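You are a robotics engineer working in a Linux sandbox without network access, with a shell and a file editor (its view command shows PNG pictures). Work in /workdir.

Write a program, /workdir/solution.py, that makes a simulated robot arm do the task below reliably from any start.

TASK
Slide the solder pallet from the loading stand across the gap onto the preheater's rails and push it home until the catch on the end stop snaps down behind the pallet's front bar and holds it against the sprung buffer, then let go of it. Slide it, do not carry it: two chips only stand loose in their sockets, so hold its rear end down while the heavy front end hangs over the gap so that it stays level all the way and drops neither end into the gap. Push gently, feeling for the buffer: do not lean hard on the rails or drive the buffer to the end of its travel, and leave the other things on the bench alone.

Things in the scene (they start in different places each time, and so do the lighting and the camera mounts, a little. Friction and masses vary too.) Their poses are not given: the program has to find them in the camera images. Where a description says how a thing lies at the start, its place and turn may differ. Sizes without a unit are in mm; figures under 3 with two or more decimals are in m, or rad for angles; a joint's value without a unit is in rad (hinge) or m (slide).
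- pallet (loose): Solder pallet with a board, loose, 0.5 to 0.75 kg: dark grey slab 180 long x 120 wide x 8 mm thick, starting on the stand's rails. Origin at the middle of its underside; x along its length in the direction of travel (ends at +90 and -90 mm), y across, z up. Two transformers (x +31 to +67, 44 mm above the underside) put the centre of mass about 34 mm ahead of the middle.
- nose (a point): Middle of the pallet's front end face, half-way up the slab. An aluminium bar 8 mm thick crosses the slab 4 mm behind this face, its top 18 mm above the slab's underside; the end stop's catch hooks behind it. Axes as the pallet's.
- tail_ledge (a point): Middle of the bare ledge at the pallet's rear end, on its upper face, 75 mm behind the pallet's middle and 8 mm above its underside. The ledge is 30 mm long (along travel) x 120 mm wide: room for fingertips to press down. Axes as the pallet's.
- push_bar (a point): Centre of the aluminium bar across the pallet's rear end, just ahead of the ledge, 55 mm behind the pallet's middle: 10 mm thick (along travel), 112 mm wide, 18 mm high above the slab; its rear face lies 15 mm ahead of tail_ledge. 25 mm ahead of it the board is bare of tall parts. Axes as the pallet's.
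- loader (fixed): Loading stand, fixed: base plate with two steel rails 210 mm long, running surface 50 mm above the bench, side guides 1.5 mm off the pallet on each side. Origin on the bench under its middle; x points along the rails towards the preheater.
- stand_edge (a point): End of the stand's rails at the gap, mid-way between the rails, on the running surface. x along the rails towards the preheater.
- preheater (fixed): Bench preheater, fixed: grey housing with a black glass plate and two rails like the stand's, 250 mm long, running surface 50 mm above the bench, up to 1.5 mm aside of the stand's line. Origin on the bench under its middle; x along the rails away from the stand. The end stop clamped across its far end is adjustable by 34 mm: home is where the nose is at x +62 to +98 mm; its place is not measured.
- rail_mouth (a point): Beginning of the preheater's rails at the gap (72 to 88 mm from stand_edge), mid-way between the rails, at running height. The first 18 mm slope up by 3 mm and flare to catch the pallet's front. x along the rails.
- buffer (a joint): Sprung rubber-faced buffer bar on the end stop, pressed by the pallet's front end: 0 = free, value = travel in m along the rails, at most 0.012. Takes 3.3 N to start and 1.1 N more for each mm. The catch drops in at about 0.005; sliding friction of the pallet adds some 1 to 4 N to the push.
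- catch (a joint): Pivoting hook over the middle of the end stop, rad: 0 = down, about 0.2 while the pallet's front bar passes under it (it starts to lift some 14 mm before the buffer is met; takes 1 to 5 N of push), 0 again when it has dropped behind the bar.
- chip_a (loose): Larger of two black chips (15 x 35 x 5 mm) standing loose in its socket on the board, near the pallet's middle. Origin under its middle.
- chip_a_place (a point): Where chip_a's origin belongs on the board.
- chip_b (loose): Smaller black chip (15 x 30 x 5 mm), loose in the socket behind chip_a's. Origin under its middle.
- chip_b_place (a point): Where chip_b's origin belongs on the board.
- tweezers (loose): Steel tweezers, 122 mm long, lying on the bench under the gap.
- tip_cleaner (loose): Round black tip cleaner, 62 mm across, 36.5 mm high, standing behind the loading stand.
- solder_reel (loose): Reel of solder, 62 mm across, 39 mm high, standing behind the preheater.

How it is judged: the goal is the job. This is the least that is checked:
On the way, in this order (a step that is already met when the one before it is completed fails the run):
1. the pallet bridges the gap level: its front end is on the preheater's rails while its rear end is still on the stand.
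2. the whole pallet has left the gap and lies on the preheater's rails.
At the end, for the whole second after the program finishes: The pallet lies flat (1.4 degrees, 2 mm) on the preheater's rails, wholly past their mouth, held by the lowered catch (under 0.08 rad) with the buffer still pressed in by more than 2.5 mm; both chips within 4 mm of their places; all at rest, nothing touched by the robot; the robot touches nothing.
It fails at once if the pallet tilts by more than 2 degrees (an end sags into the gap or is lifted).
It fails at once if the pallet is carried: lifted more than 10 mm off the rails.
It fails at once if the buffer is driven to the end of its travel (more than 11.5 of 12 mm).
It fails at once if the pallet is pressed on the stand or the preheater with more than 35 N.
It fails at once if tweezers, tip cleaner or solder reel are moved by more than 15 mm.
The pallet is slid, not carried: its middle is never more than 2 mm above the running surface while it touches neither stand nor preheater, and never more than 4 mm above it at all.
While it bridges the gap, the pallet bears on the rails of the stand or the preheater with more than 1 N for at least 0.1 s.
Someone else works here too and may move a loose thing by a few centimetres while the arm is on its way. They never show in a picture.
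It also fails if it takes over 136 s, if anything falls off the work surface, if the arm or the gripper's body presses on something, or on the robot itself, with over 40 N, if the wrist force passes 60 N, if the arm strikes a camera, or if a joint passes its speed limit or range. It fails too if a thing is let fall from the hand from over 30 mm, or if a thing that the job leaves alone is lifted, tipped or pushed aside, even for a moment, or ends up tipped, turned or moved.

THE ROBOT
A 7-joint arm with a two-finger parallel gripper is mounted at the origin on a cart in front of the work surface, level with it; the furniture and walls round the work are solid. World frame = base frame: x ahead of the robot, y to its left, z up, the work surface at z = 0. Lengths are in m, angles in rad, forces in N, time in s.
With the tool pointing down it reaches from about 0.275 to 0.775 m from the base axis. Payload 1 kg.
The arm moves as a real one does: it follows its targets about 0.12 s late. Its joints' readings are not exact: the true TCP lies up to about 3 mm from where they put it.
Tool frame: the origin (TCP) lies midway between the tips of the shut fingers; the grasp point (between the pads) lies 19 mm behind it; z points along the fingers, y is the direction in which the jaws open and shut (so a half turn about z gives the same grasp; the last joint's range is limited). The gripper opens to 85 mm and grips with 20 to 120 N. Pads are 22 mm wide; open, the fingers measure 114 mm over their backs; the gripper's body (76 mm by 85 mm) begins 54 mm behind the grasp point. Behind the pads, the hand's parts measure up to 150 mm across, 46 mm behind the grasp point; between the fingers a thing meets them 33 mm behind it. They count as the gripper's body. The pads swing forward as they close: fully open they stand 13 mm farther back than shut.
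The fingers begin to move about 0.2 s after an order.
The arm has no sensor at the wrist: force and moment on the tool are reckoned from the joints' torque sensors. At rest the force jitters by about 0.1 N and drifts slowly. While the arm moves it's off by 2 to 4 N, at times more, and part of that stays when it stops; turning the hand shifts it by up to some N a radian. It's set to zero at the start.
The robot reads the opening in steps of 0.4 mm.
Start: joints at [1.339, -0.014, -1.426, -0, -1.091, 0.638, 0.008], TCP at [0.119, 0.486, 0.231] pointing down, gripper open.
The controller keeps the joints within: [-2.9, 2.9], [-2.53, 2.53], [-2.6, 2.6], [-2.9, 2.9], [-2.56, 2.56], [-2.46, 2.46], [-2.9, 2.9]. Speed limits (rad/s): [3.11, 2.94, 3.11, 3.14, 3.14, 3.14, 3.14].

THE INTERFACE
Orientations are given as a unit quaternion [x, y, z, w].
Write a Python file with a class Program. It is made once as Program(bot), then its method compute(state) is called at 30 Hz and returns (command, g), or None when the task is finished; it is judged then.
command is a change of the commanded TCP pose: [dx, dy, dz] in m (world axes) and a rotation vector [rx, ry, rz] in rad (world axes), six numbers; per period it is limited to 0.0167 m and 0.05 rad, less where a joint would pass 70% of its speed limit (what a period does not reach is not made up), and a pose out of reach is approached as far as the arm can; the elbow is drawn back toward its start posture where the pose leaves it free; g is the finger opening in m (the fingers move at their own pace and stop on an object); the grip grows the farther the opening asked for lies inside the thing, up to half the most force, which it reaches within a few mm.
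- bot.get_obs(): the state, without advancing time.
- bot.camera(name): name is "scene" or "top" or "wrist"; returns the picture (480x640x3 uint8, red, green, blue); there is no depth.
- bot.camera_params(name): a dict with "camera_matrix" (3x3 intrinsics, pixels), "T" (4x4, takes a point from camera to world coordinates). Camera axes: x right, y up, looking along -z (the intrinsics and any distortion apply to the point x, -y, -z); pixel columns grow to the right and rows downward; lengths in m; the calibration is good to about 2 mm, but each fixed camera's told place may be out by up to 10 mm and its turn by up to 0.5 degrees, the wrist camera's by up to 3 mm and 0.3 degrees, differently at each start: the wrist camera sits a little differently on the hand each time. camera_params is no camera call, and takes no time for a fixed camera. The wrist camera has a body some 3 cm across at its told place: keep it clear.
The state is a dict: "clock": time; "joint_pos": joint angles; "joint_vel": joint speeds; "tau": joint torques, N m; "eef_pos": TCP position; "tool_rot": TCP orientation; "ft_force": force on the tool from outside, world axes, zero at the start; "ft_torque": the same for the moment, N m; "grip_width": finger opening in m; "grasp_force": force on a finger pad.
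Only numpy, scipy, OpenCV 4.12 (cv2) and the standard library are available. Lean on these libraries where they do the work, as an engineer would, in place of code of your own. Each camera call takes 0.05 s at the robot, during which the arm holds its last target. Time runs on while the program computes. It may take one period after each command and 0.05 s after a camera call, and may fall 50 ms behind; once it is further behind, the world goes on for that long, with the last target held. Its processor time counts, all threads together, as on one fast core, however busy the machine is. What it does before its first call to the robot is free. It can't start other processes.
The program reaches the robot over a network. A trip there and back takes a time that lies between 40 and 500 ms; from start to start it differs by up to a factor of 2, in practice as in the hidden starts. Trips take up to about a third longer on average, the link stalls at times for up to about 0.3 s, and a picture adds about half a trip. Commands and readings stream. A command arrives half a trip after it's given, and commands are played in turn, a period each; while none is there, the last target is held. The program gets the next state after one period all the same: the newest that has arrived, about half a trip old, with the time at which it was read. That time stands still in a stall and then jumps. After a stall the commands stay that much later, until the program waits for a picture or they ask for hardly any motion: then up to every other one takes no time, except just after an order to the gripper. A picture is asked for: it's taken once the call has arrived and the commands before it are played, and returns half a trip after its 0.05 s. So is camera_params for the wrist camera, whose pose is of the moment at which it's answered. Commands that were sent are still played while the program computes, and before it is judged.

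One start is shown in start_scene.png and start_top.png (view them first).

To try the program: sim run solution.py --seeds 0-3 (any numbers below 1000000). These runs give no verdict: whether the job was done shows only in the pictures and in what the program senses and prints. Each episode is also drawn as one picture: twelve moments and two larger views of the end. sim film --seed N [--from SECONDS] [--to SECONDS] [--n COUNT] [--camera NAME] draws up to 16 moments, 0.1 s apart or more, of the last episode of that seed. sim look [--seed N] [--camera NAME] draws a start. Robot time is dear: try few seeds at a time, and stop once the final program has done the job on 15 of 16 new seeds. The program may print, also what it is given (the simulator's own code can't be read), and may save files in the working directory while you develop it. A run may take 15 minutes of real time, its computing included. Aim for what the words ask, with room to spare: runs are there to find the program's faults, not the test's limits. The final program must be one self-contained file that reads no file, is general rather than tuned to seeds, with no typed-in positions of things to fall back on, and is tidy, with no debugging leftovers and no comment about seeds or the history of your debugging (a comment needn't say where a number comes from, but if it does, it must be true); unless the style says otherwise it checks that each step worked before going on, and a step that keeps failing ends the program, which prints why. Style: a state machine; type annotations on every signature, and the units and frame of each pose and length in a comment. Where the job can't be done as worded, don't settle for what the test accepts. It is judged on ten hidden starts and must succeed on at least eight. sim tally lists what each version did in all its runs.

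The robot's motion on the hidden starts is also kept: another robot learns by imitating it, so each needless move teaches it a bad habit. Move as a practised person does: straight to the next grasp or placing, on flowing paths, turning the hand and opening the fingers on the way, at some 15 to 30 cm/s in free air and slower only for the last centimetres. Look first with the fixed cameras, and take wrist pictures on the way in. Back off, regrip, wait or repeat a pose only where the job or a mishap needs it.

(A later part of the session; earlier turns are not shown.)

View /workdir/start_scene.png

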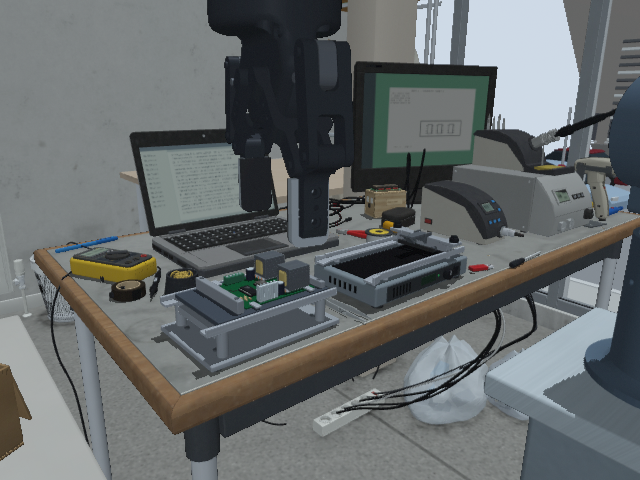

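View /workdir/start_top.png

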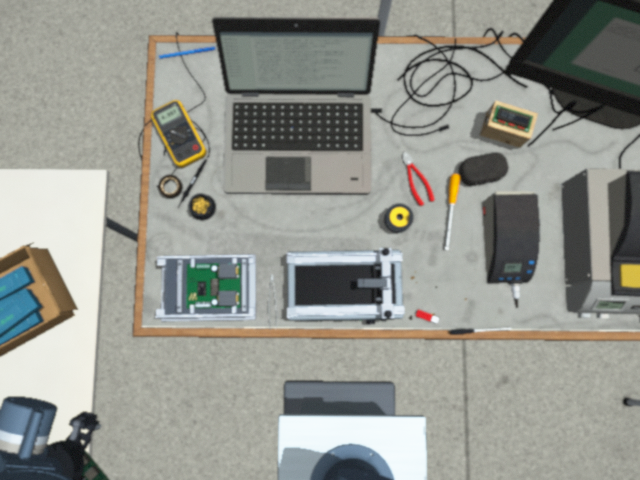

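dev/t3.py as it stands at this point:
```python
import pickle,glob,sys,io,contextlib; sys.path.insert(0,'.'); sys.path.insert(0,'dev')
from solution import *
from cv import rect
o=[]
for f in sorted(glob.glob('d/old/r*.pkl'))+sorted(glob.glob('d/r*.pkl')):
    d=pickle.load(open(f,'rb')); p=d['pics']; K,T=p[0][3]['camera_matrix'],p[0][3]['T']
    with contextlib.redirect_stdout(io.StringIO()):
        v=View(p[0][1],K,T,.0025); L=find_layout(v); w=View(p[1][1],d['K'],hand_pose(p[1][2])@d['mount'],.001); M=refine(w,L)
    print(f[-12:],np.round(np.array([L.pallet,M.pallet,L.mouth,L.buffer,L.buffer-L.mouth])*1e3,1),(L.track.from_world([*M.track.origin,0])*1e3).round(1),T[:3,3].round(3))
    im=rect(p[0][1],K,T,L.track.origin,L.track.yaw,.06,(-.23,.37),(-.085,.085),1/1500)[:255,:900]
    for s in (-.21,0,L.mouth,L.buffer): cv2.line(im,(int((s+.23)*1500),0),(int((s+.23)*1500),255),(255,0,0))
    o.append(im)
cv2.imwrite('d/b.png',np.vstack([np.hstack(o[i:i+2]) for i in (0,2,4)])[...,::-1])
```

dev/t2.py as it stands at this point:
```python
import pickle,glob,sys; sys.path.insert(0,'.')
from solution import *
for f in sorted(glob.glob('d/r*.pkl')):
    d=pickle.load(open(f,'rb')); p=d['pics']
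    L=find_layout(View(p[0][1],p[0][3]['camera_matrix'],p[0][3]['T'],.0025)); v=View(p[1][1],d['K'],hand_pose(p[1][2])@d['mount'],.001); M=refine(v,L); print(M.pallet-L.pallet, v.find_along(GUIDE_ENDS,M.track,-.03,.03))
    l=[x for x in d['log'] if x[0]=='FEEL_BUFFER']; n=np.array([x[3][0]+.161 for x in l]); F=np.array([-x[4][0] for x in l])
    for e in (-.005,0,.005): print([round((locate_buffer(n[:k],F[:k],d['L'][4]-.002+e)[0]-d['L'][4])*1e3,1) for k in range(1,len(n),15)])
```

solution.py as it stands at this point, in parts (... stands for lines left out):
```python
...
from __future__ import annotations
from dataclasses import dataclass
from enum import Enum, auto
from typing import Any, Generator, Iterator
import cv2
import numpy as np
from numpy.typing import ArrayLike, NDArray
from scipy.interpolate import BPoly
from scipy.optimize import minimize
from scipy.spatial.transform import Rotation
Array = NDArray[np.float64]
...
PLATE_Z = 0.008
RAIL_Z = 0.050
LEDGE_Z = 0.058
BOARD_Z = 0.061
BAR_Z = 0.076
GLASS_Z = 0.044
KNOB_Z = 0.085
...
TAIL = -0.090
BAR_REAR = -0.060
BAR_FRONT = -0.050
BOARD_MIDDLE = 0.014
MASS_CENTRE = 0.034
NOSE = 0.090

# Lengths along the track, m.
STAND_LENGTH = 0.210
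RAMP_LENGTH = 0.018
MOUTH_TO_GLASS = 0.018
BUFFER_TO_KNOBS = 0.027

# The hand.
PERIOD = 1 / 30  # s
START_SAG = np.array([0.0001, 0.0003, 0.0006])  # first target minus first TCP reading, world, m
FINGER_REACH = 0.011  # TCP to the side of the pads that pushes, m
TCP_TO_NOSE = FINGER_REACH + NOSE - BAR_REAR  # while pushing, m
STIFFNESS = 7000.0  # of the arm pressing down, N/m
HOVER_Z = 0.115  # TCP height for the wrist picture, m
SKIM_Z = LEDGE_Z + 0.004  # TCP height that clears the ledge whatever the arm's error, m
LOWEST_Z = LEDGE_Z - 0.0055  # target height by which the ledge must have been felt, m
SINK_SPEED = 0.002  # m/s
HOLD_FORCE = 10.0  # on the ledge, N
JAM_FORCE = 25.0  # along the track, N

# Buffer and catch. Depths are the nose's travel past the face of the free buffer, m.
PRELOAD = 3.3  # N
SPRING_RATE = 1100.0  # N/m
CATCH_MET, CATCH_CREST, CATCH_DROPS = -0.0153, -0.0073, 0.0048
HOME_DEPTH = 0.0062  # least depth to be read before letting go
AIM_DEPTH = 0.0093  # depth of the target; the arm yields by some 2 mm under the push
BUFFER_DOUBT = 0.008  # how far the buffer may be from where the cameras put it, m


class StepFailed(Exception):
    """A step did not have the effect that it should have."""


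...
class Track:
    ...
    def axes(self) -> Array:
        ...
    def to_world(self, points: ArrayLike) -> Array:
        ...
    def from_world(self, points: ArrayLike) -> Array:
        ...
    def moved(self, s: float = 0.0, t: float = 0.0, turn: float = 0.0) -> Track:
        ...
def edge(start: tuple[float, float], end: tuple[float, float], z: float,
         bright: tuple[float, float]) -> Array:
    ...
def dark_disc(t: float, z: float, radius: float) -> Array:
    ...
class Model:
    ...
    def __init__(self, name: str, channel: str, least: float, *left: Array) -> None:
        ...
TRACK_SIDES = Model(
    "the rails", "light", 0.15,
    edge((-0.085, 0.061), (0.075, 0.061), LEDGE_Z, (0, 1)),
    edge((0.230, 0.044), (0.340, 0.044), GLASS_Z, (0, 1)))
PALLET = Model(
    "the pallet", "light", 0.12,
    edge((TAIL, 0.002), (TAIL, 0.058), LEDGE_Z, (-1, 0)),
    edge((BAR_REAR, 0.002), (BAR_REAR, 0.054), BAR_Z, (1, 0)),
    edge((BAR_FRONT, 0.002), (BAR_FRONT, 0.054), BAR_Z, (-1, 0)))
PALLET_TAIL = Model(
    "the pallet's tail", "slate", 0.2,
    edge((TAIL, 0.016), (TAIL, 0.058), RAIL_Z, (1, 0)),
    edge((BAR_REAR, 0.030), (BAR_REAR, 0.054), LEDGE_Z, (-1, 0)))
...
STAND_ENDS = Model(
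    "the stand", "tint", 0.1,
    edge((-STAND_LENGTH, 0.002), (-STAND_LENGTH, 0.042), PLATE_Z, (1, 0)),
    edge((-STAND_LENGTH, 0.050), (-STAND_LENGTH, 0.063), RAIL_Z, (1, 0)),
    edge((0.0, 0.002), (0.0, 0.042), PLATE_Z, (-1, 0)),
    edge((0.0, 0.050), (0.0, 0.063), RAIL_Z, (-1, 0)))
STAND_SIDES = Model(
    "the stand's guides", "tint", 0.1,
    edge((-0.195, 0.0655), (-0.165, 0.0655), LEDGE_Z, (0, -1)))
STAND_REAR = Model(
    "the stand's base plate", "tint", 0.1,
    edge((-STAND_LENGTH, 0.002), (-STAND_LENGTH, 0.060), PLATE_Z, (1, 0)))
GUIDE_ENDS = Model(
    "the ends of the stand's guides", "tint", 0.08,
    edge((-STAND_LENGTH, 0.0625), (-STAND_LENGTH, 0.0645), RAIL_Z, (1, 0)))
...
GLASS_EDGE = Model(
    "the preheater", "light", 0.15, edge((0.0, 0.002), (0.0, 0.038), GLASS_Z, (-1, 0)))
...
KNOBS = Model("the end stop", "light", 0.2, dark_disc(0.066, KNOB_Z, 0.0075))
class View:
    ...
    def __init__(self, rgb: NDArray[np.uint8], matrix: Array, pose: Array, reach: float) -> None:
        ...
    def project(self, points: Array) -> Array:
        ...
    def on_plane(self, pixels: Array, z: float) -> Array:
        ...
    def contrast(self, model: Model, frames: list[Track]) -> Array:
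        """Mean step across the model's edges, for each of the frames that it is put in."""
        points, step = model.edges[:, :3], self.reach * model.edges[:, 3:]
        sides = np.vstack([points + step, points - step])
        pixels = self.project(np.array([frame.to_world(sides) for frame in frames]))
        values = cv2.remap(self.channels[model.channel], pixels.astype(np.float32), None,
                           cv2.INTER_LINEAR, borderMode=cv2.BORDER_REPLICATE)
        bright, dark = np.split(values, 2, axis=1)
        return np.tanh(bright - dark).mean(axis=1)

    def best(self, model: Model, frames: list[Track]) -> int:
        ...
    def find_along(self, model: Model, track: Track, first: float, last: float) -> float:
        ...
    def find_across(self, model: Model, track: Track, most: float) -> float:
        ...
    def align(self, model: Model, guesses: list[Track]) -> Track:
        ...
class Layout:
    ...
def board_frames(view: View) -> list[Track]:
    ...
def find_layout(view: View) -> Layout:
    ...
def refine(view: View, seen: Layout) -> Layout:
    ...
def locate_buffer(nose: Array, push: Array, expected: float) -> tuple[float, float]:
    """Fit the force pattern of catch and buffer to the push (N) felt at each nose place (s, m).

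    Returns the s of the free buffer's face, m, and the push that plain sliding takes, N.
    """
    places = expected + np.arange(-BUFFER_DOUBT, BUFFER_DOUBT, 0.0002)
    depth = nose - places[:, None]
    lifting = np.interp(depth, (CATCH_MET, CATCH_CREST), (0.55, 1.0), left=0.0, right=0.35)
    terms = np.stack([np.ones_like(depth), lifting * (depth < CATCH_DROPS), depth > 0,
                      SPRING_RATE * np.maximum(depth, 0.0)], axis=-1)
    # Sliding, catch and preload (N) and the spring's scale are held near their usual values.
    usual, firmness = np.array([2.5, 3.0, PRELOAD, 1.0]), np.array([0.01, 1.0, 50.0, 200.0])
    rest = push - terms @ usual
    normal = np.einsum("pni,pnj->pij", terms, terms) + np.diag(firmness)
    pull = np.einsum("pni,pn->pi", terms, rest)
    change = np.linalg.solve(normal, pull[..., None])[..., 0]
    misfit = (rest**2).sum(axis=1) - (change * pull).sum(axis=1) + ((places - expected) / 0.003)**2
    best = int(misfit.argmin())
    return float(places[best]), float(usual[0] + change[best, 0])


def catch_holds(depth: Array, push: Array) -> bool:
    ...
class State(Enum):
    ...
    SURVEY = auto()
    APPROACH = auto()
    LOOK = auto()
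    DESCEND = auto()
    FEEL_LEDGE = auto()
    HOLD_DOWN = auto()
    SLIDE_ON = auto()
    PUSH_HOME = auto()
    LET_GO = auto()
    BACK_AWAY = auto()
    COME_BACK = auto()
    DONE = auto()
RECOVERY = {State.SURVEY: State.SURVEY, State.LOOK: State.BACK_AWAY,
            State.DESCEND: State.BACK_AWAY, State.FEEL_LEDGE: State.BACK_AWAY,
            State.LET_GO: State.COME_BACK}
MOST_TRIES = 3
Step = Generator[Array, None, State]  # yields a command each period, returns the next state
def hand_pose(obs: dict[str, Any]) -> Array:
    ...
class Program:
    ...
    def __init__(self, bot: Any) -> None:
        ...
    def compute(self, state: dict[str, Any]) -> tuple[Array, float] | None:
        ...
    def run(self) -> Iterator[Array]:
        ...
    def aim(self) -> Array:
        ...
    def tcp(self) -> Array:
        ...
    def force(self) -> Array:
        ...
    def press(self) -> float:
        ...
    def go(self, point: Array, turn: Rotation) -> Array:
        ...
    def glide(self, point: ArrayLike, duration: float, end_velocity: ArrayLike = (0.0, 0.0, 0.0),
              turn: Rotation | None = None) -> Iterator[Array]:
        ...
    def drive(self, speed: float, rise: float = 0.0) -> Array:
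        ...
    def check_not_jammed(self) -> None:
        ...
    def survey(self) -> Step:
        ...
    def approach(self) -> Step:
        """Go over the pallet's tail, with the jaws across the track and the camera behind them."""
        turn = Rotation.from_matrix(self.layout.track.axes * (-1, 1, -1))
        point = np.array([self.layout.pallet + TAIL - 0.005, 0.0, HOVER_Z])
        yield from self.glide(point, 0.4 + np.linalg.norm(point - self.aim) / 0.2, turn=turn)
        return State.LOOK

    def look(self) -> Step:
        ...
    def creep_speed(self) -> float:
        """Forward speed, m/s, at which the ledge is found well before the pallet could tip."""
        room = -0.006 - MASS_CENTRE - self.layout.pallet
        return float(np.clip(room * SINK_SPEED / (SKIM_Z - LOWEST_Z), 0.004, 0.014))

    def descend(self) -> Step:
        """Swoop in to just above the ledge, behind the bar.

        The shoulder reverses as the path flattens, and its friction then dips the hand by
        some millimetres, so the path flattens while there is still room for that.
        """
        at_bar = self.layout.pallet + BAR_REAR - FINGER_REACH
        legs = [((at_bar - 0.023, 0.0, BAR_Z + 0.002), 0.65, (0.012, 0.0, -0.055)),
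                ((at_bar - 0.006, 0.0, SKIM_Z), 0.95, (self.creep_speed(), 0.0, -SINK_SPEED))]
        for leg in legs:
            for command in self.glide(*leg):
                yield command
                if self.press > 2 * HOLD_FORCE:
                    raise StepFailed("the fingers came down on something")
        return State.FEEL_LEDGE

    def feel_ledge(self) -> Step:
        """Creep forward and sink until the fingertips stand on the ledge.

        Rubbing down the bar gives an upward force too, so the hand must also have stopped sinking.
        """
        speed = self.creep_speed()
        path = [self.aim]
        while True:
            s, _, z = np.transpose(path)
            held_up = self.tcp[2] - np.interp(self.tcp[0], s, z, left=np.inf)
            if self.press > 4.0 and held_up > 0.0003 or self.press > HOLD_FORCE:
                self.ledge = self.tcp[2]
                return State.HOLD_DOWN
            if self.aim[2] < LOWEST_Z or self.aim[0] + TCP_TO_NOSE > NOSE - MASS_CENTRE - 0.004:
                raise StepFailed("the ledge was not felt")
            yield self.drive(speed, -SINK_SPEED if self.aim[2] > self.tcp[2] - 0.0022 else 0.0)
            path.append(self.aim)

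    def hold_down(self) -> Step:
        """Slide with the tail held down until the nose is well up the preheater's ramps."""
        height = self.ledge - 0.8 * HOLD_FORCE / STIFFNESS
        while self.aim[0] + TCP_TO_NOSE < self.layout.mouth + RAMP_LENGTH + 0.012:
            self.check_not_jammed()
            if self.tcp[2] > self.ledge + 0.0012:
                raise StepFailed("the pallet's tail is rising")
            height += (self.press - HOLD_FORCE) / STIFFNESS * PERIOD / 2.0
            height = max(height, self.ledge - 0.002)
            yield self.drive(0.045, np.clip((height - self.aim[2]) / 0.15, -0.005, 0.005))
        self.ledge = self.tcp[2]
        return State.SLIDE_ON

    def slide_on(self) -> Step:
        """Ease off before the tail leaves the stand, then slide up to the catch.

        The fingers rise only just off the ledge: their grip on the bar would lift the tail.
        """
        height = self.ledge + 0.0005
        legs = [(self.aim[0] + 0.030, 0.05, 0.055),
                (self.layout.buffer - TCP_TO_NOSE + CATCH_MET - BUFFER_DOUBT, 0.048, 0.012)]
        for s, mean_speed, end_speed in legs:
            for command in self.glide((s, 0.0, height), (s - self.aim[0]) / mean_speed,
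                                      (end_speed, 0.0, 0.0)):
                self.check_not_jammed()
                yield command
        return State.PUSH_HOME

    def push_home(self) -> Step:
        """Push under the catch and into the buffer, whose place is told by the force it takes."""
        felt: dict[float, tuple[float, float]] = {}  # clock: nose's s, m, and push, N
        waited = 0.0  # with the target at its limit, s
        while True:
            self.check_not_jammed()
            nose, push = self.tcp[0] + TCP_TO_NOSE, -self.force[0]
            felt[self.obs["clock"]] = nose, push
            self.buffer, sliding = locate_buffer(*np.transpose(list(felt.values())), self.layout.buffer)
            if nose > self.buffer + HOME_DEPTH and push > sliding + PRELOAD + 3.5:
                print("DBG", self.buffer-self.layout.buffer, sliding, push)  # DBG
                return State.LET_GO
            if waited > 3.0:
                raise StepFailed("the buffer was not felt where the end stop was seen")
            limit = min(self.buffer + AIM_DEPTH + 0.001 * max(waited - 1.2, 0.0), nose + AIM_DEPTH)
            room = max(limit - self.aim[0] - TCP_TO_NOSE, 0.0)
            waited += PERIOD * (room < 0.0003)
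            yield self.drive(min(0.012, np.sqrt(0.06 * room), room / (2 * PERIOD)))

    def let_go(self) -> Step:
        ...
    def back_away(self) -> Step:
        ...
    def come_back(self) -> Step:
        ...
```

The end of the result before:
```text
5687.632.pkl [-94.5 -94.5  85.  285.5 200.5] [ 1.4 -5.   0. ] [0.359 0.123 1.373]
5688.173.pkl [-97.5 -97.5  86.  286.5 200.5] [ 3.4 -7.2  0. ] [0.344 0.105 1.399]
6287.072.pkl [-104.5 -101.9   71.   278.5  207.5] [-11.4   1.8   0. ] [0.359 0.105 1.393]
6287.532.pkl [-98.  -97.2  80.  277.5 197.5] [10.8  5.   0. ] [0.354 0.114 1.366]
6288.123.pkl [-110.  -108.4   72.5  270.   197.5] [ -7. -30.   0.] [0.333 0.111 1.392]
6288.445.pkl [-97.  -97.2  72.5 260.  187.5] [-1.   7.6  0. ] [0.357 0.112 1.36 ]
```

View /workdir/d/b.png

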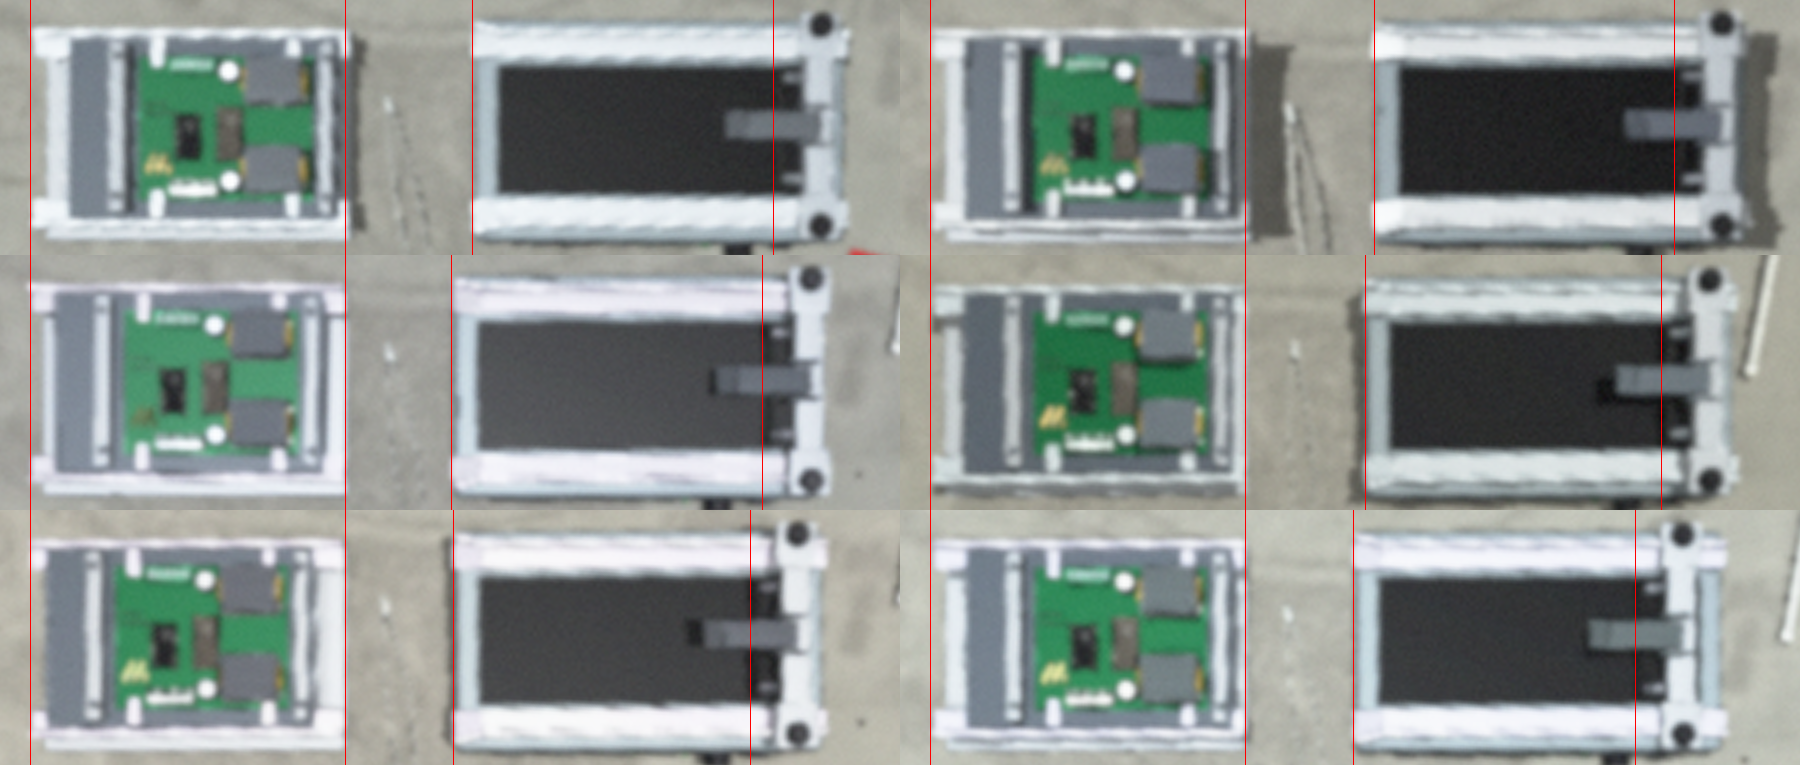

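```bash
cd /workdir; cat > dev/t4.py <<'E'
import pickle,glob,sys,io,contextlib; sys.path.insert(0,'.'); sys.path.insert(0,'dev')
from solution import *
np.set_printoptions(precision=2,suppress=True,linewidth=200)
o=[]
F=sorted(glob.glob('d/r*.pkl'))
for f in F:
    d=pickle.load(open(f,'rb')); p=d['pics']; K,T=p[0][3]['camera_matrix'],p[0][3]['T']
    with contextlib.redirect_stdout(io.StringIO()):
        v=View(p[0][1],K,T,.0025); L=find_layout(v); w=View(p[1][1],d['K'],hand_pose(p[1][2])@d['mount'],.001); M=refine(w,L)
    a=w.rgb.copy(); b=cv2.cvtColor(np.clip(128+w.channels['tint']*180,0,255).astype(np.uint8),cv2.COLOR_GRAY2RGB)
    for m,fr in [(STAND_SIDES,M.track),(STAND_REAR,M.track),(PALLET_TAIL,M.track.moved(M.pallet))]:
        for q in w.project(fr.to_world(m.edges[:,:3])): cv2.circle(a,tuple(np.round(q).astype(int)),1,(255,0,0),-1)
    o.append(np.vstack([a[120:420,100:560],b[120:420,100:560]]))
cv2.imwrite('d/b.png',np.hstack(o)[...,::-1])
d=pickle.load(open(F[0],'rb'))
for x in [x for x in d['log'] if x[0] in('DESCEND','FEEL_LEDGE','HOLD_DOWN')][:150:2]: print(x[0],round(x[1],2),x[2]*1e3,x[3]*1e3,x[4],x[5][:3])
E
python3 dev/t4.py
```

View /workdir/d/b.png

```text
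DESCEND 3.38 [-188.11   -1.79  114.97] [-188.07   -1.88  115.34] [-0.04 -1.65 -1.74] [ -3.65 -27.22  39.49]
DESCEND 4.11 [-188.38   -1.73  114.38] [-188.09   -1.86  115.32] [-0.03 -1.7  -1.65] [ -9.24 -24.95  40.15]
DESCEND 4.15 [-189.2    -1.58  112.56] [-188.1    -1.84  115.28] [-0.02 -1.67 -1.75] [ -9.3  -25.18  40.25]
DESCEND 4.25 [-190.58   -1.34  109.3 ] [-188.18   -1.87  115.16] [-0.21 -1.7  -1.67] [ -8.21 -25.28  40.06]
DESCEND 4.32 [-192.32   -1.03  104.8 ] [-188.09   -1.82  115.08] [-0.05 -1.7  -1.68] [ -8.15 -25.3   40.24]
DESCEND 4.4 [-194.12   -0.71   99.5 ] [-188.04   -1.78  115.04] [ 0.01 -1.83 -1.54] [ -8.26 -25.21  40.2 ]
DESCEND 4.47 [-195.64   -0.41   93.92] [-188.03   -1.77  115.03] [-0.03 -1.9  -1.6 ] [ -8.34 -25.24  40.2 ]
DESCEND 4.53 [-196.57   -0.18   88.6 ] [-188.03   -1.76  115.02] [ 0.11 -1.9  -1.43] [ -8.27 -25.03  40.24]
DESCEND 4.56 [-196.76   -0.05   83.88] [-188.04   -1.75  115.02] [-0.01 -1.94 -1.6 ] [ -8.13 -24.57  40.26]
DESCEND 4.66 [-196.29   -0.     79.85] [-188.13   -1.63  114.67] [-0.19 -1.96 -1.41] [ -6.06 -22.71  39.8 ]
DESCEND 4.72 [-195.51    0.     76.16] [-188.2    -1.53  113.97] [-0.2  -2.15 -1.29] [ -2.94 -20.12  39.35]
DESCEND 4.79 [-194.68    0.01   72.62] [-188.43   -1.21  112.  ] [-0.21 -1.93 -0.89] [  4.88 -17.28  37.27]
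DESCEND 4.86 [-193.73    0.01   69.47] [-189.18   -0.44  108.86] [-0.31 -1.85 -0.5 ] [  9.76 -18.09  33.64]
DESCEND 4.92 [-192.61    0.01   66.85] [-190.99    0.63  105.19] [ 0.05 -1.74 -1.12] [  9.01 -21.03  29.26]
DESCEND 5.0 [-191.33    0.01   64.83] [-194.17    1.67   99.29] [ 0.03 -2.   -2.09] [  6.54 -26.7   19.3 ]
DESCEND 5.07 [-189.91    0.01   63.39] [-196.43    2.15   94.28] [ 0.14 -0.08 -1.24] [  6.11 -29.03  15.15]
DESCEND 5.13 [-188.39    0.01   62.48] [-197.39    1.72   88.73] [ 0.07 -0.06 -1.66] [  5.54 -31.03  16.94]
DESCEND 5.18 [-186.83    0.01   62.01] [-197.19    1.1    84.6 ] [-0.18 -0.16 -2.51] [  5.68 -31.7   19.29]
DESCEND 5.25 [-185.3     0.01   61.86] [-196.56    0.26   79.76] [-0.63 -0.44 -2.3 ] [  2.13 -29.75  20.89]
DESCEND 5.33 [-183.83    0.     61.9 ] [-195.99   -0.51   74.87] [-0.43 -0.26 -1.89] [ -3.22 -27.56  21.  ]
DESCEND 5.37 [-182.49    0.     62.03] [-195.83   -0.72   73.19] [-0.3  -0.34 -1.82] [ -5.96 -27.37  20.78]
DESCEND 5.43 [-181.3     0.     62.13] [-195.45   -1.12   70.12] [-0.12 -0.28 -1.74] [-10.15 -27.74  20.32]
DESCEND 5.52 [-180.26    0.     62.15] [-194.12   -1.18   66.89] [-0.14  0.13 -1.92] [ -9.17 -28.71  20.2 ]
DESCEND 5.58 [-179.34    0.     62.06] [-192.67   -1.01   65.02] [-0.28  0.28 -1.53] [ -8.38 -31.55  19.8 ]
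FEEL_LEDGE 5.64 [-178.47    0.     61.93] [-190.74   -0.88   63.  ] [ 0.15  0.51 -1.93] [ -7.45 -39.17  19.86]
FEEL_LEDGE 5.72 [-177.6    0.    61.8] [-188.3    -0.79   60.69] [ 0.16  0.89 -1.17] [ -7.11 -52.37  19.65]
FEEL_LEDGE 5.78 [-176.73    0.     61.67] [-186.68   -0.77   59.23] [ 0.21  0.96 -1.26] [ -6.88 -64.1   19.69]
FEEL_LEDGE 5.86 [-175.86    0.     61.53] [-184.86   -0.6    58.23] [ 0.4   0.75 -1.69] [ -6.77 -67.38  20.56]
FEEL_LEDGE 5.92 [-174.99    0.     61.4 ] [-183.83   -0.16   58.63] [ 0.14  0.43 -2.09] [ -6.92 -64.89  20.83]
FEEL_LEDGE 5.99 [-174.12    0.     61.27] [-182.53    0.17   59.9 ] [ 0.    0.51 -1.69] [ -6.99 -60.59  19.88]
FEEL_LEDGE 6.04 [-173.25    0.     61.13] [-181.69    0.24   60.77] [-0.37  0.35 -1.63] [ -7.35 -59.09  19.47]
FEEL_LEDGE 6.1 [-172.38    0.     61.  ] [-180.84    0.35   61.5 ] [-0.53  0.58 -1.59] [ -7.47 -58.4   19.11]
FEEL_LEDGE 6.15 [-171.52    0.     60.87] [-180.14    0.36   61.83] [-0.84  0.45 -1.37] [ -7.69 -58.57  18.91]
FEEL_LEDGE 6.25 [-170.65    0.     60.73] [-178.72    0.2    61.87] [-0.5   0.43 -1.  ] [ -7.72 -59.66  19.03]
FEEL_LEDGE 6.3 [-169.78    0.     60.6 ] [-178.01    0.11   61.75] [-0.35  0.71 -0.86] [ -7.59 -59.93  19.02]
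FEEL_LEDGE 6.36 [-168.91    0.     60.47] [-177.19    0.02   61.59] [-0.59  0.6  -1.15] [ -7.74 -60.21  19.17]
FEEL_LEDGE 6.44 [-168.04    0.     60.33] [-176.05   -0.04   61.42] [-0.7   0.44 -0.82] [ -7.83 -59.94  18.95]
FEEL_LEDGE 6.53 [-167.17    0.     60.2 ] [-174.84   -0.05   61.29] [-0.85  0.28 -0.43] [ -7.92 -59.69  18.78]
FEEL_LEDGE 6.6 [-166.3     0.     60.07] [-173.95   -0.05   61.19] [-0.98  0.41 -0.28] [ -7.94 -59.53  18.52]
FEEL_LEDGE 6.67 [-165.43    0.     59.93] [-173.28    0.12   61.13] [-3.2  -0.04  0.65] [ -9.26 -58.87  18.03]
FEEL_LEDGE 6.73 [-164.57    0.     59.8 ] [-172.73    0.34   61.14] [-3.77  0.27  0.17] [ -9.73 -58.73  17.71]
FEEL_LEDGE 6.78 [-163.7     0.     59.67] [-172.17    0.39   61.14] [-3.86  0.19  1.09] [ -9.72 -58.25  17.26]
FEEL_LEDGE 6.84 [-162.83    0.     59.53] [-171.42    0.42   61.13] [-4.16 -0.22  1.45] [ -9.98 -57.93  17.16]
HOLD_DOWN 6.93 [-161.9     0.     59.58] [-170.24    0.49   61.11] [-4.83 -0.33  2.75] [-10.04 -56.78  16.68]
HOLD_DOWN 7.0 [-160.76    0.     59.72] [-169.39    0.51   61.05] [-4.52 -0.29  2.96] [-10.08 -56.32  16.06]
HOLD_DOWN 7.06 [-159.39    0.     59.8 ] [-168.59    0.46   60.89] [-4.21 -0.07  2.79] [ -9.98 -56.62  16.11]
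HOLD_DOWN 7.12 [-157.8     0.     59.83] [-167.6     0.34   60.61] [-3.82 -0.14  2.48] [ -9.58 -57.05  16.48]
HOLD_DOWN 7.17 [-155.98    0.     59.84] [-166.83    0.22   60.37] [-3.85 -0.08  2.52] [ -9.66 -57.04  16.57]
HOLD_DOWN 7.26 [-153.95    0.     59.84] [-165.6     0.08   60.05] [-3.72  0.22  2.45] [ -9.35 -56.91  16.63]
HOLD_DOWN 7.32 [-151.69    0.     59.82] [-164.79    0.01   59.88] [-3.84 -0.2   2.22] [ -9.55 -57.02  16.89]
HOLD_DOWN 7.32 [-149.21    0.     59.8 ] [-164.79    0.01   59.88] [-3.84 -0.2   2.22] [ -9.55 -57.02  16.89]
HOLD_DOWN 7.46 [-146.51    0.     59.78] [-162.87   -0.07   59.58] [-3.78 -0.57  2.1 ] [ -9.97 -57.85  17.04]
HOLD_DOWN 7.51 [-143.58    0.     59.75] [-162.13   -0.09   59.58] [-3.5  -0.35  1.38] [-10.09 -58.18  16.92]
HOLD_DOWN 7.59 [-140.58    0.     59.73] [-160.59   -0.24   59.59] [-2.87 -0.1   1.03] [ -9.72 -58.61  16.83]
HOLD_DOWN 7.66 [-137.58    0.     59.69] [-159.25   -0.32   59.59] [-2.83  0.02  0.72] [ -8.63 -57.06  18.16]
HOLD_DOWN 7.72 [-134.58    0.     59.66] [-158.03   -0.35   59.59] [-2.8  -0.11  0.39] [-10.04 -59.18  17.01]
HOLD_DOWN 7.78 [-131.58    0.     59.62] [-156.94   -0.34   59.59] [-2.98 -0.3  -0.16] [-10.35 -59.9   16.99]
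HOLD_DOWN 7.84 [-128.58   -0.     59.59] [-155.15   -0.32   59.59] [-2.91 -0.14 -0.26] [-10.08 -59.78  17.1 ]
HOLD_DOWN 7.92 [-125.58   -0.     59.55] [-152.43   -0.32   59.6 ] [-2.52 -0.02 -0.37] [ -9.74 -59.23  17.53]
HOLD_DOWN 8.0 [-122.58   -0.     59.51] [-149.67   -0.32   59.59] [-2.82 -0.37 -0.87] [ -9.86 -59.32  17.95]
HOLD_DOWN 8.06 [-119.58   -0.     59.47] [-147.35   -0.28   59.61] [-2.45 -0.27 -0.52] [ -9.7  -58.93  17.73]
HOLD_DOWN 8.12 [-116.58   -0.     59.42] [-144.51   -0.27   59.61] [-2.23 -0.7  -0.75] [ -9.54 -58.7   18.16]
HOLD_DOWN 8.17 [-113.58   -0.     59.38] [-142.67   -0.25   59.61] [-2.05 -0.47 -1.4 ] [ -9.19 -58.76  18.62]
HOLD_DOWN 8.22 [-110.58   -0.     59.34] [-140.06   -0.23   59.61] [-2.02 -0.48 -1.81] [ -9.02 -58.54  18.94]
HOLD_DOWN 8.28 [-107.58   -0.     59.29] [-137.44   -0.21   59.61] [-2.27 -0.35 -1.54] [ -9.1  -58.2   18.85]
HOLD_DOWN 8.4 [-104.58   -0.     59.25] [-132.25   -0.14   59.62] [-1.44 -0.24 -1.34] [ -8.68 -57.84  18.75]
HOLD_DOWN 8.46 [-101.58   -0.     59.2 ] [-129.67   -0.11   59.61] [-2.   -0.8  -1.28] [ -9.07 -57.69  18.92]
HOLD_DOWN 8.53 [-98.58  -0.    59.17] [-126.35   -0.06   59.62] [-2.29 -0.83 -1.65] [ -9.33 -57.72  19.03]
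HOLD_DOWN 8.6 [-95.58  -0.    59.15] [-123.4    -0.02   59.62] [-2.91 -0.34 -1.59] [ -9.43 -57.33  18.66]
HOLD_DOWN 8.67 [-92.58  -0.    59.13] [-120.43    0.02   59.61] [-3.19 -0.45 -1.09] [ -9.59 -56.93  18.46]
HOLD_DOWN 8.73 [-89.58  -0.    59.13] [-117.47    0.06   59.61] [-3.83 -0.78 -0.58] [-10.03 -56.32  18.14]
HOLD_DOWN 8.8 [-86.58  -0.    59.12] [-114.51    0.1    59.61] [-3.93 -0.83  0.03] [-10.09 -55.87  17.88]
HOLD_DOWN 8.84 [-83.58  -0.    59.12] [-112.66    0.13   59.61] [-4.01 -0.74  0.21] [-10.04 -55.56  17.69]
HOLD_DOWN 8.91 [-80.58  -0.    59.12] [-109.68    0.17   59.6 ] [-4.23 -1.06  0.83] [-10.33 -55.08  17.52]
HOLD_DOWN 8.98 [-77.58  -0.    59.12] [-106.35    0.22   59.59] [-4.4  -0.12  1.33] [-10.09 -54.58  16.91]
```

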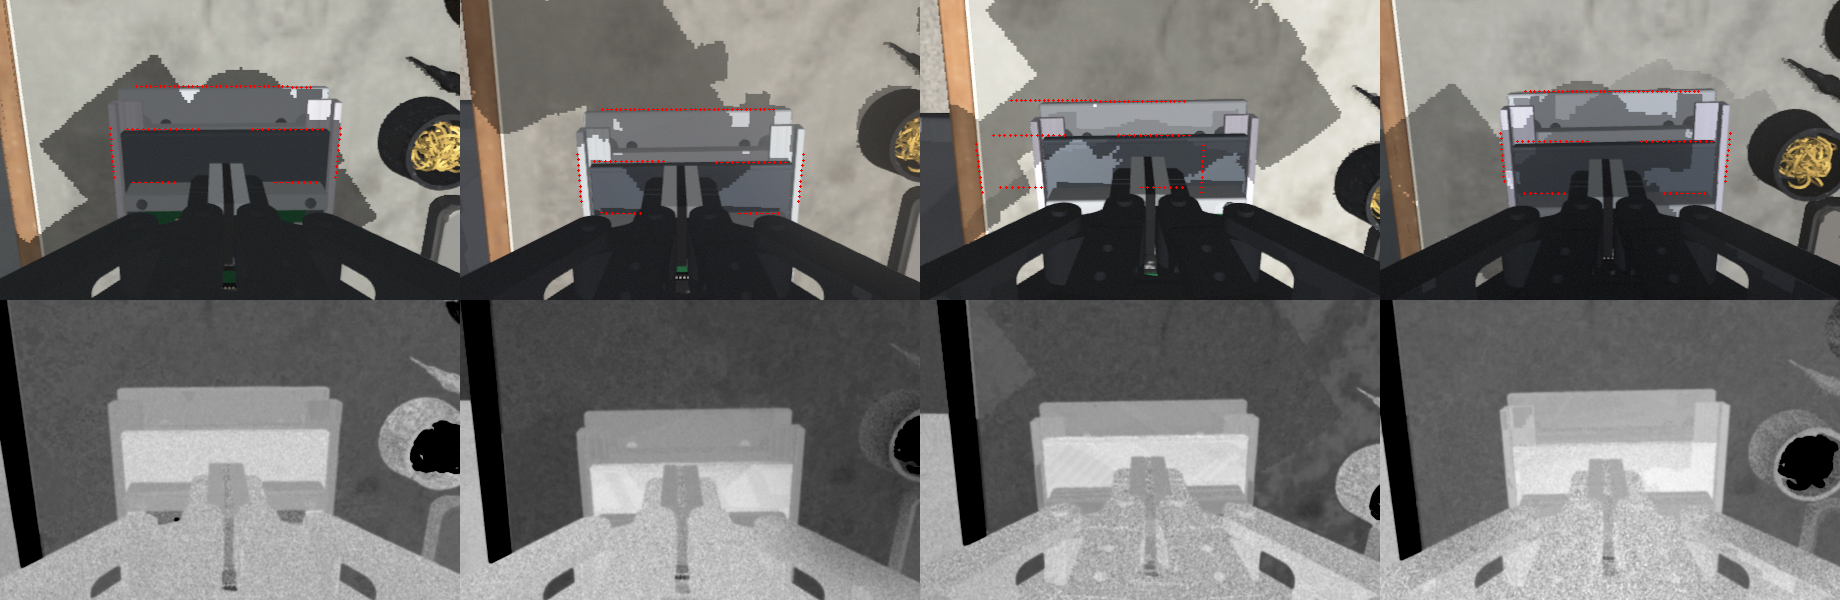

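```bash
cd /workdir; cat > dev/edit4.py <<'E'
s=open('solution.py').read()
def rep(a,b):
    global s
    assert s.count(a)==1,(a,s.count(a)); s=s.replace(a,b)
rep('''"""Mean step across the model's edges, for each of the frames that it is put in."""''','''"""Mean step across the edges of the model's weaker half, for each frame it is put in."""''')
rep("return np.tanh(bright - dark).mean(axis=1)","return np.tanh(bright - dark).reshape(len(frames), 2, -1).mean(axis=2).min(axis=1)")
rep("BUFFER_TO_KNOBS = 0.027","BUFFER_TO_KNOBS = 0.0235")
rep("BUFFER_DOUBT = 0.008","BUFFER_DOUBT = 0.012")
rep("np.array([2.5, 3.0, PRELOAD, 1.0]), np.array([0.01, 1.0, 50.0, 200.0])","np.array([2.5, 4.5, PRELOAD, 1.0]), np.array([0.01, 8.0, 50.0, 200.0])")
rep("((places - expected) / 0.003)**2","((places - expected) / 0.004)**2")
rep("TAIL - 0.005, 0.0, HOVER_Z","TAIL - 0.011, 0.0, HOVER_Z")
rep("HOVER_Z = 0.115","HOVER_Z = 0.120")
rep('''        legs = [((at_bar - 0.023, 0.0, BAR_Z + 0.002), 0.65, (0.012, 0.0, -0.055)),
                ((at_bar - 0.006, 0.0, SKIM_Z), 0.95, (self.creep_speed(), 0.0, -SINK_SPEED))]''','''        legs = [((at_bar - 0.028, 0.0, BAR_Z + 0.010), 0.60, (0.014, 0.0, -0.075)),
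                ((at_bar - 0.019, 0.0, SKIM_Z + 0.008), 0.40, (0.027, 0.0, -0.014)),
                ((at_bar - 0.001, 0.0, SKIM_Z), 0.95, (self.creep_speed(), 0.0, -SINK_SPEED))]''')
rep('''        Rubbing down the bar gives an upward force too, so the hand must also have stopped sinking.
        """
        speed = self.creep_speed()
''','''        Rubbing down the bar holds the hand up too, by several N, so only a firm press counts.
        """
        speed = self.creep_speed()
        self.unloaded = self.force[2]
''')
rep("if self.press > 4.0 and held_up > 0.0003 or self.press > HOLD_FORCE:","if self.press > 0.9 * HOLD_FORCE or (self.press > 0.5 * HOLD_FORCE and held_up > HOLD_DEPTH):")
rep("self.tcp[2] - 0.0022","self.tcp[2] - MOST_DEPTH")
rep("LOWEST_Z = LEDGE_Z - 0.0055","LOWEST_Z = LEDGE_Z - 0.0065")
rep("JAM_FORCE =","HOLD_DEPTH = HOLD_FORCE / STIFFNESS  # of the target below the TCP reading, m\nMOST_DEPTH = 0.002  # leash on that depth, m\nJAM_FORCE =")
rep('''        height = self.ledge - 0.8 * HOLD_FORCE / STIFFNESS
''','''        depth = HOLD_DEPTH
''')
rep('''            height += (self.press - HOLD_FORCE) / STIFFNESS * PERIOD / 2.0
            height = max(height, self.ledge - 0.002)
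            yield self.drive(0.045, np.clip((height - self.aim[2]) / 0.15, -0.005, 0.005))
''','''            self.ledge = min(self.ledge, self.tcp[2])
            depth += (HOLD_FORCE - self.press) / STIFFNESS * PERIOD / 2.0
            depth = np.clip(depth, HOLD_DEPTH / 2, MOST_DEPTH)
            rise = np.clip((self.ledge - depth - self.aim[2]) / 0.15, -0.005, 0.005)
            yield self.drive(0.045, rise)
''')
rep("CATCH_MET - BUFFER_DOUBT, 0.048, 0.012)","CATCH_MET - 0.006, 0.048, 0.012)")
rep('''            limit = min(self.buffer + AIM_DEPTH + 0.001 * max(waited - 1.2, 0.0), nose + AIM_DEPTH)
''','''            reached = max(nose, self.layout.buffer - BUFFER_DOUBT)
            limit = min(self.buffer + 0.001 * max(waited - 1.2, 0.0), reached) + AIM_DEPTH
''')
rep("room = -0.006 - MASS_CENTRE - self.layout.pallet","room = -0.010 - MASS_CENTRE - self.layout.pallet")
open('solution.py','w').write(s)
E
python3 dev/edit4.py
cat > dev/t2.py <<'E'
import pickle,glob,sys; sys.path.insert(0,'.')
from solution import *
np.set_printoptions(precision=1,suppress=True,linewidth=200)
for f in sorted(glob.glob('d/old/r*.pkl'))+sorted(glob.glob('d/r*.pkl')):
    d=pickle.load(open(f,'rb')); p=d['pics']
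    L=find_layout(View(p[0][1],p[0][3]['camera_matrix'],p[0][3]['T'],.0025)); v=View(p[1][1],d['K'],hand_pose(p[1][2])@d['mount'],.001); M=refine(v,L); print(np.array([M.pallet-L.pallet, v.find_along(GUIDE_ENDS,M.track,-.03,.03)])*1e3,L.track.from_world([*M.track.origin,0])*1e3)
    l=[x for x in d['log'] if x[0] in('FEEL_BUFFER','PUSH_HOME')]; n=np.array([x[3][0]+.161 for x in l]); F=np.array([-x[4][0] for x in l])
    b=locate_buffer(n,F,L.buffer)[0]; print('buffer err',(b-L.buffer)*1e3)
    for e in (-.010,-.005,0,.005,.010):
        r=[(k,)+locate_buffer(n[:k+1],F[:k+1],b+e) for k in range(len(n))]
        fin=[(n[k]-b)*1e3 for k,bb,sl in r if n[k]>bb+HOME_DEPTH and F[k]>sl+6.8]
        print(e,'finish at',np.array(fin[:1]),'worst limit %.1f'%(max(min(bb,n[k])-b for k,bb,sl in r)*1e3+9.3), 'lead min %.1f'%(min(bb+.0093-n[k] for k,bb,sl in r if n[k]<b)*1e3))
def leg(p0,v0,p1,T,v1):
    t=PERIOD*np.arange(1,round(T/PERIOD)+1); B=BPoly.from_derivatives([0,t[-1]],np.array([[p0,v0,[0,0]],[p1,v1,[0,0]]],float)); print(np.c_[B(t),B(t,1)][2::3].T)
leg((-30,120),(0,0),(-28,86),.6,(14,-75)); leg((-28,86),(14,-75),(-19,70),.4,(27,-14)); leg((-19,70),(27,-14),(-1,62),.95,(11,-2))
E
python3 dev/t2.py
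```

```text
  the rails: 0.36 / 0.23
  the pallet: 0.33 / 0.07
  the stand: 0.20 / 0.13
  the preheater: 0.55 / 0.25
  the end stop: 0.56 / 0.25
  the stand's guides: 0.37 / 0.01
  the pallet's tail: 0.62 / 0.13
  the stand's base plate: 0.33 / 0.02
  the ends of the stand's guides: 0.20 / 0.02
[ 0. -0.] [ 1.4 -4.6  0. ]
buffer err -3.1999999999999806
-0.01 finish at [6.4] worst limit 9.3 lead min 9.6
-0.005 finish at [6.4] worst limit 9.3 lead min 9.6
0 finish at [6.4] worst limit 9.3 lead min 9.6
0.005 finish at [6.4] worst limit 9.3 lead min 9.6
0.01 finish at [6.4] worst limit 9.3 lead min 9.6
  the rails: 0.39 / 0.22
  the pallet: 0.37 / 0.14
  the stand: 0.20 / 0.12
  the preheater: 0.62 / 0.29
  the end stop: 0.50 / 0.24
  the stand's guides: 0.29 / 0.01
  the pallet's tail: 0.62 / 0.22
  the stand's base plate: 0.33 / 0.01
  the ends of the stand's guides: 0.22 / 0.01
[-0.4 -0. ] [ 3.4 -7.4  0. ]
buffer err -5.000000000000004
-0.01 finish at [6.2] worst limit 9.3 lead min 9.3
-0.005 finish at [6.2] worst limit 9.3 lead min 9.3
0 finish at [6.2] worst limit 9.3 lead min 9.3
0.005 finish at [6.2] worst limit 9.3 lead min 9.3
0.01 finish at [6.2] worst limit 9.3 lead min 9.3
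  the rails: 0.30 / 0.13
  the pallet: 0.27 / 0.03
  the stand: 0.20 / 0.13
  the preheater: 0.43 / 0.13
  the end stop: 0.45 / 0.17
  the stand's guides: 0.31 / 0.01
  the pallet's tail: 0.56 / 0.21
  the stand's base plate: 0.31 / 0.16
  the ends of the stand's guides: 0.23 / 0.02
[ 2.4 -0. ] [-10.8   1.8   0. ]
buffer err -0.19999999999997797
-0.01 finish at [] worst limit 9.3 lead min 9.4
-0.005 finish at [] worst limit 9.3 lead min 9.4
0 finish at [] worst limit 9.3 lead min 9.6
0.005 finish at [] worst limit 9.3 lead min 9.6
0.01 finish at [] worst limit 9.3 lead min 9.6
  the rails: 0.35 / 0.17
  the pallet: 0.31 / 0.08
  the stand: 0.29 / 0.13
  the preheater: 0.60 / 0.26
  the end stop: 0.55 / 0.24
  the stand's guides: 0.34 / 0.01
  the pallet's tail: 0.41 / 0.13
  the stand's base plate: 0.22 / 0.01
  the ends of the stand's guides: 0.12 / 0.02
[ 0.6 -0. ] [10.8  5.2  0. ]
buffer err 1.2000000000000344
-0.01 finish at [] worst limit 9.3 lead min 9.5
-0.005 finish at [] worst limit 9.3 lead min 9.5
0 finish at [] worst limit 9.3 lead min 9.5
0.005 finish at [] worst limit 9.3 lead min 9.5
0.01 finish at [] worst limit 9.3 lead min 9.5
  the rails: 0.33 / 0.21
  the pallet: 0.26 / 0.03
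  the stand: 0.33 / 0.12
  the preheater: 0.52 / 0.24
  the end stop: 0.49 / 0.18
  the stand's guides: 0.26 / 0.01
  the pallet's tail: 0.47 / 0.24
  the stand's base plate: 0.29 / 0.21
  the ends of the stand's guides: 0.23 / 0.02
[ 1.6 -0. ] [-7.2  2.   0. ]
buffer err 7.000000000000062
-0.01 finish at [] worst limit 8.9 lead min 9.7
-0.005 finish at [] worst limit 8.9 lead min 9.7
0 finish at [] worst limit 8.9 lead min 9.7
0.005 finish at [] worst limit 8.9 lead min 9.7
0.01 finish at [] worst limit 8.9 lead min 9.7
  the rails: 0.33 / 0.21
  the pallet: 0.32 / 0.02
  the stand: 0.25 / 0.11
  the preheater: 0.58 / 0.26
  the end stop: 0.49 / 0.14
  the stand's guides: 0.28 / 0.01
  the pallet's tail: 0.33 / 0.08
  the stand's base plate: 0.25 / 0.01
  the ends of the stand's guides: 0.17 / 0.02
[0.4 0.2] [-1.2  7.6  0. ]
buffer err 3.8000000000000256
-0.01 finish at [] worst limit 9.3 lead min 9.7
-0.005 finish at [] worst limit 9.3 lead min 9.7
0 finish at [] worst limit 9.3 lead min 9.7
0.005 finish at [] worst limit 9.3 lead min 9.7
0.01 finish at [] worst limit 9.3 lead min 9.7
[[-30.  -30.2 -30.3 -30.1 -29.3 -28. ]
 [119.4 116.2 110.  102.   93.7  86. ]
 [ -1.1  -1.8   0.1   4.9  10.8  14. ]
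 [-16.6 -47.8 -73.4 -84.  -80.5 -75. ]]
[[-26.4 -24.3 -21.7 -19. ]
 [ 79.   74.2  71.5  70. ]
 [ 18.1  24.2  27.1  27. ]
 [-60.7 -36.1 -18.8 -14. ]]
[[-16.3 -13.7 -11.3  -9.   -7.   -5.3  -3.8  -2.5  -1.4]
 [ 68.6  67.3  66.   64.9  64.   63.2  62.7  62.3  62.1]
 [ 26.6  25.4  23.5  21.2  18.7  16.1  13.8  12.   11.1]
 [-13.8 -13.1 -11.9 -10.3  -8.4  -6.4  -4.5  -2.9  -2.1]]
```

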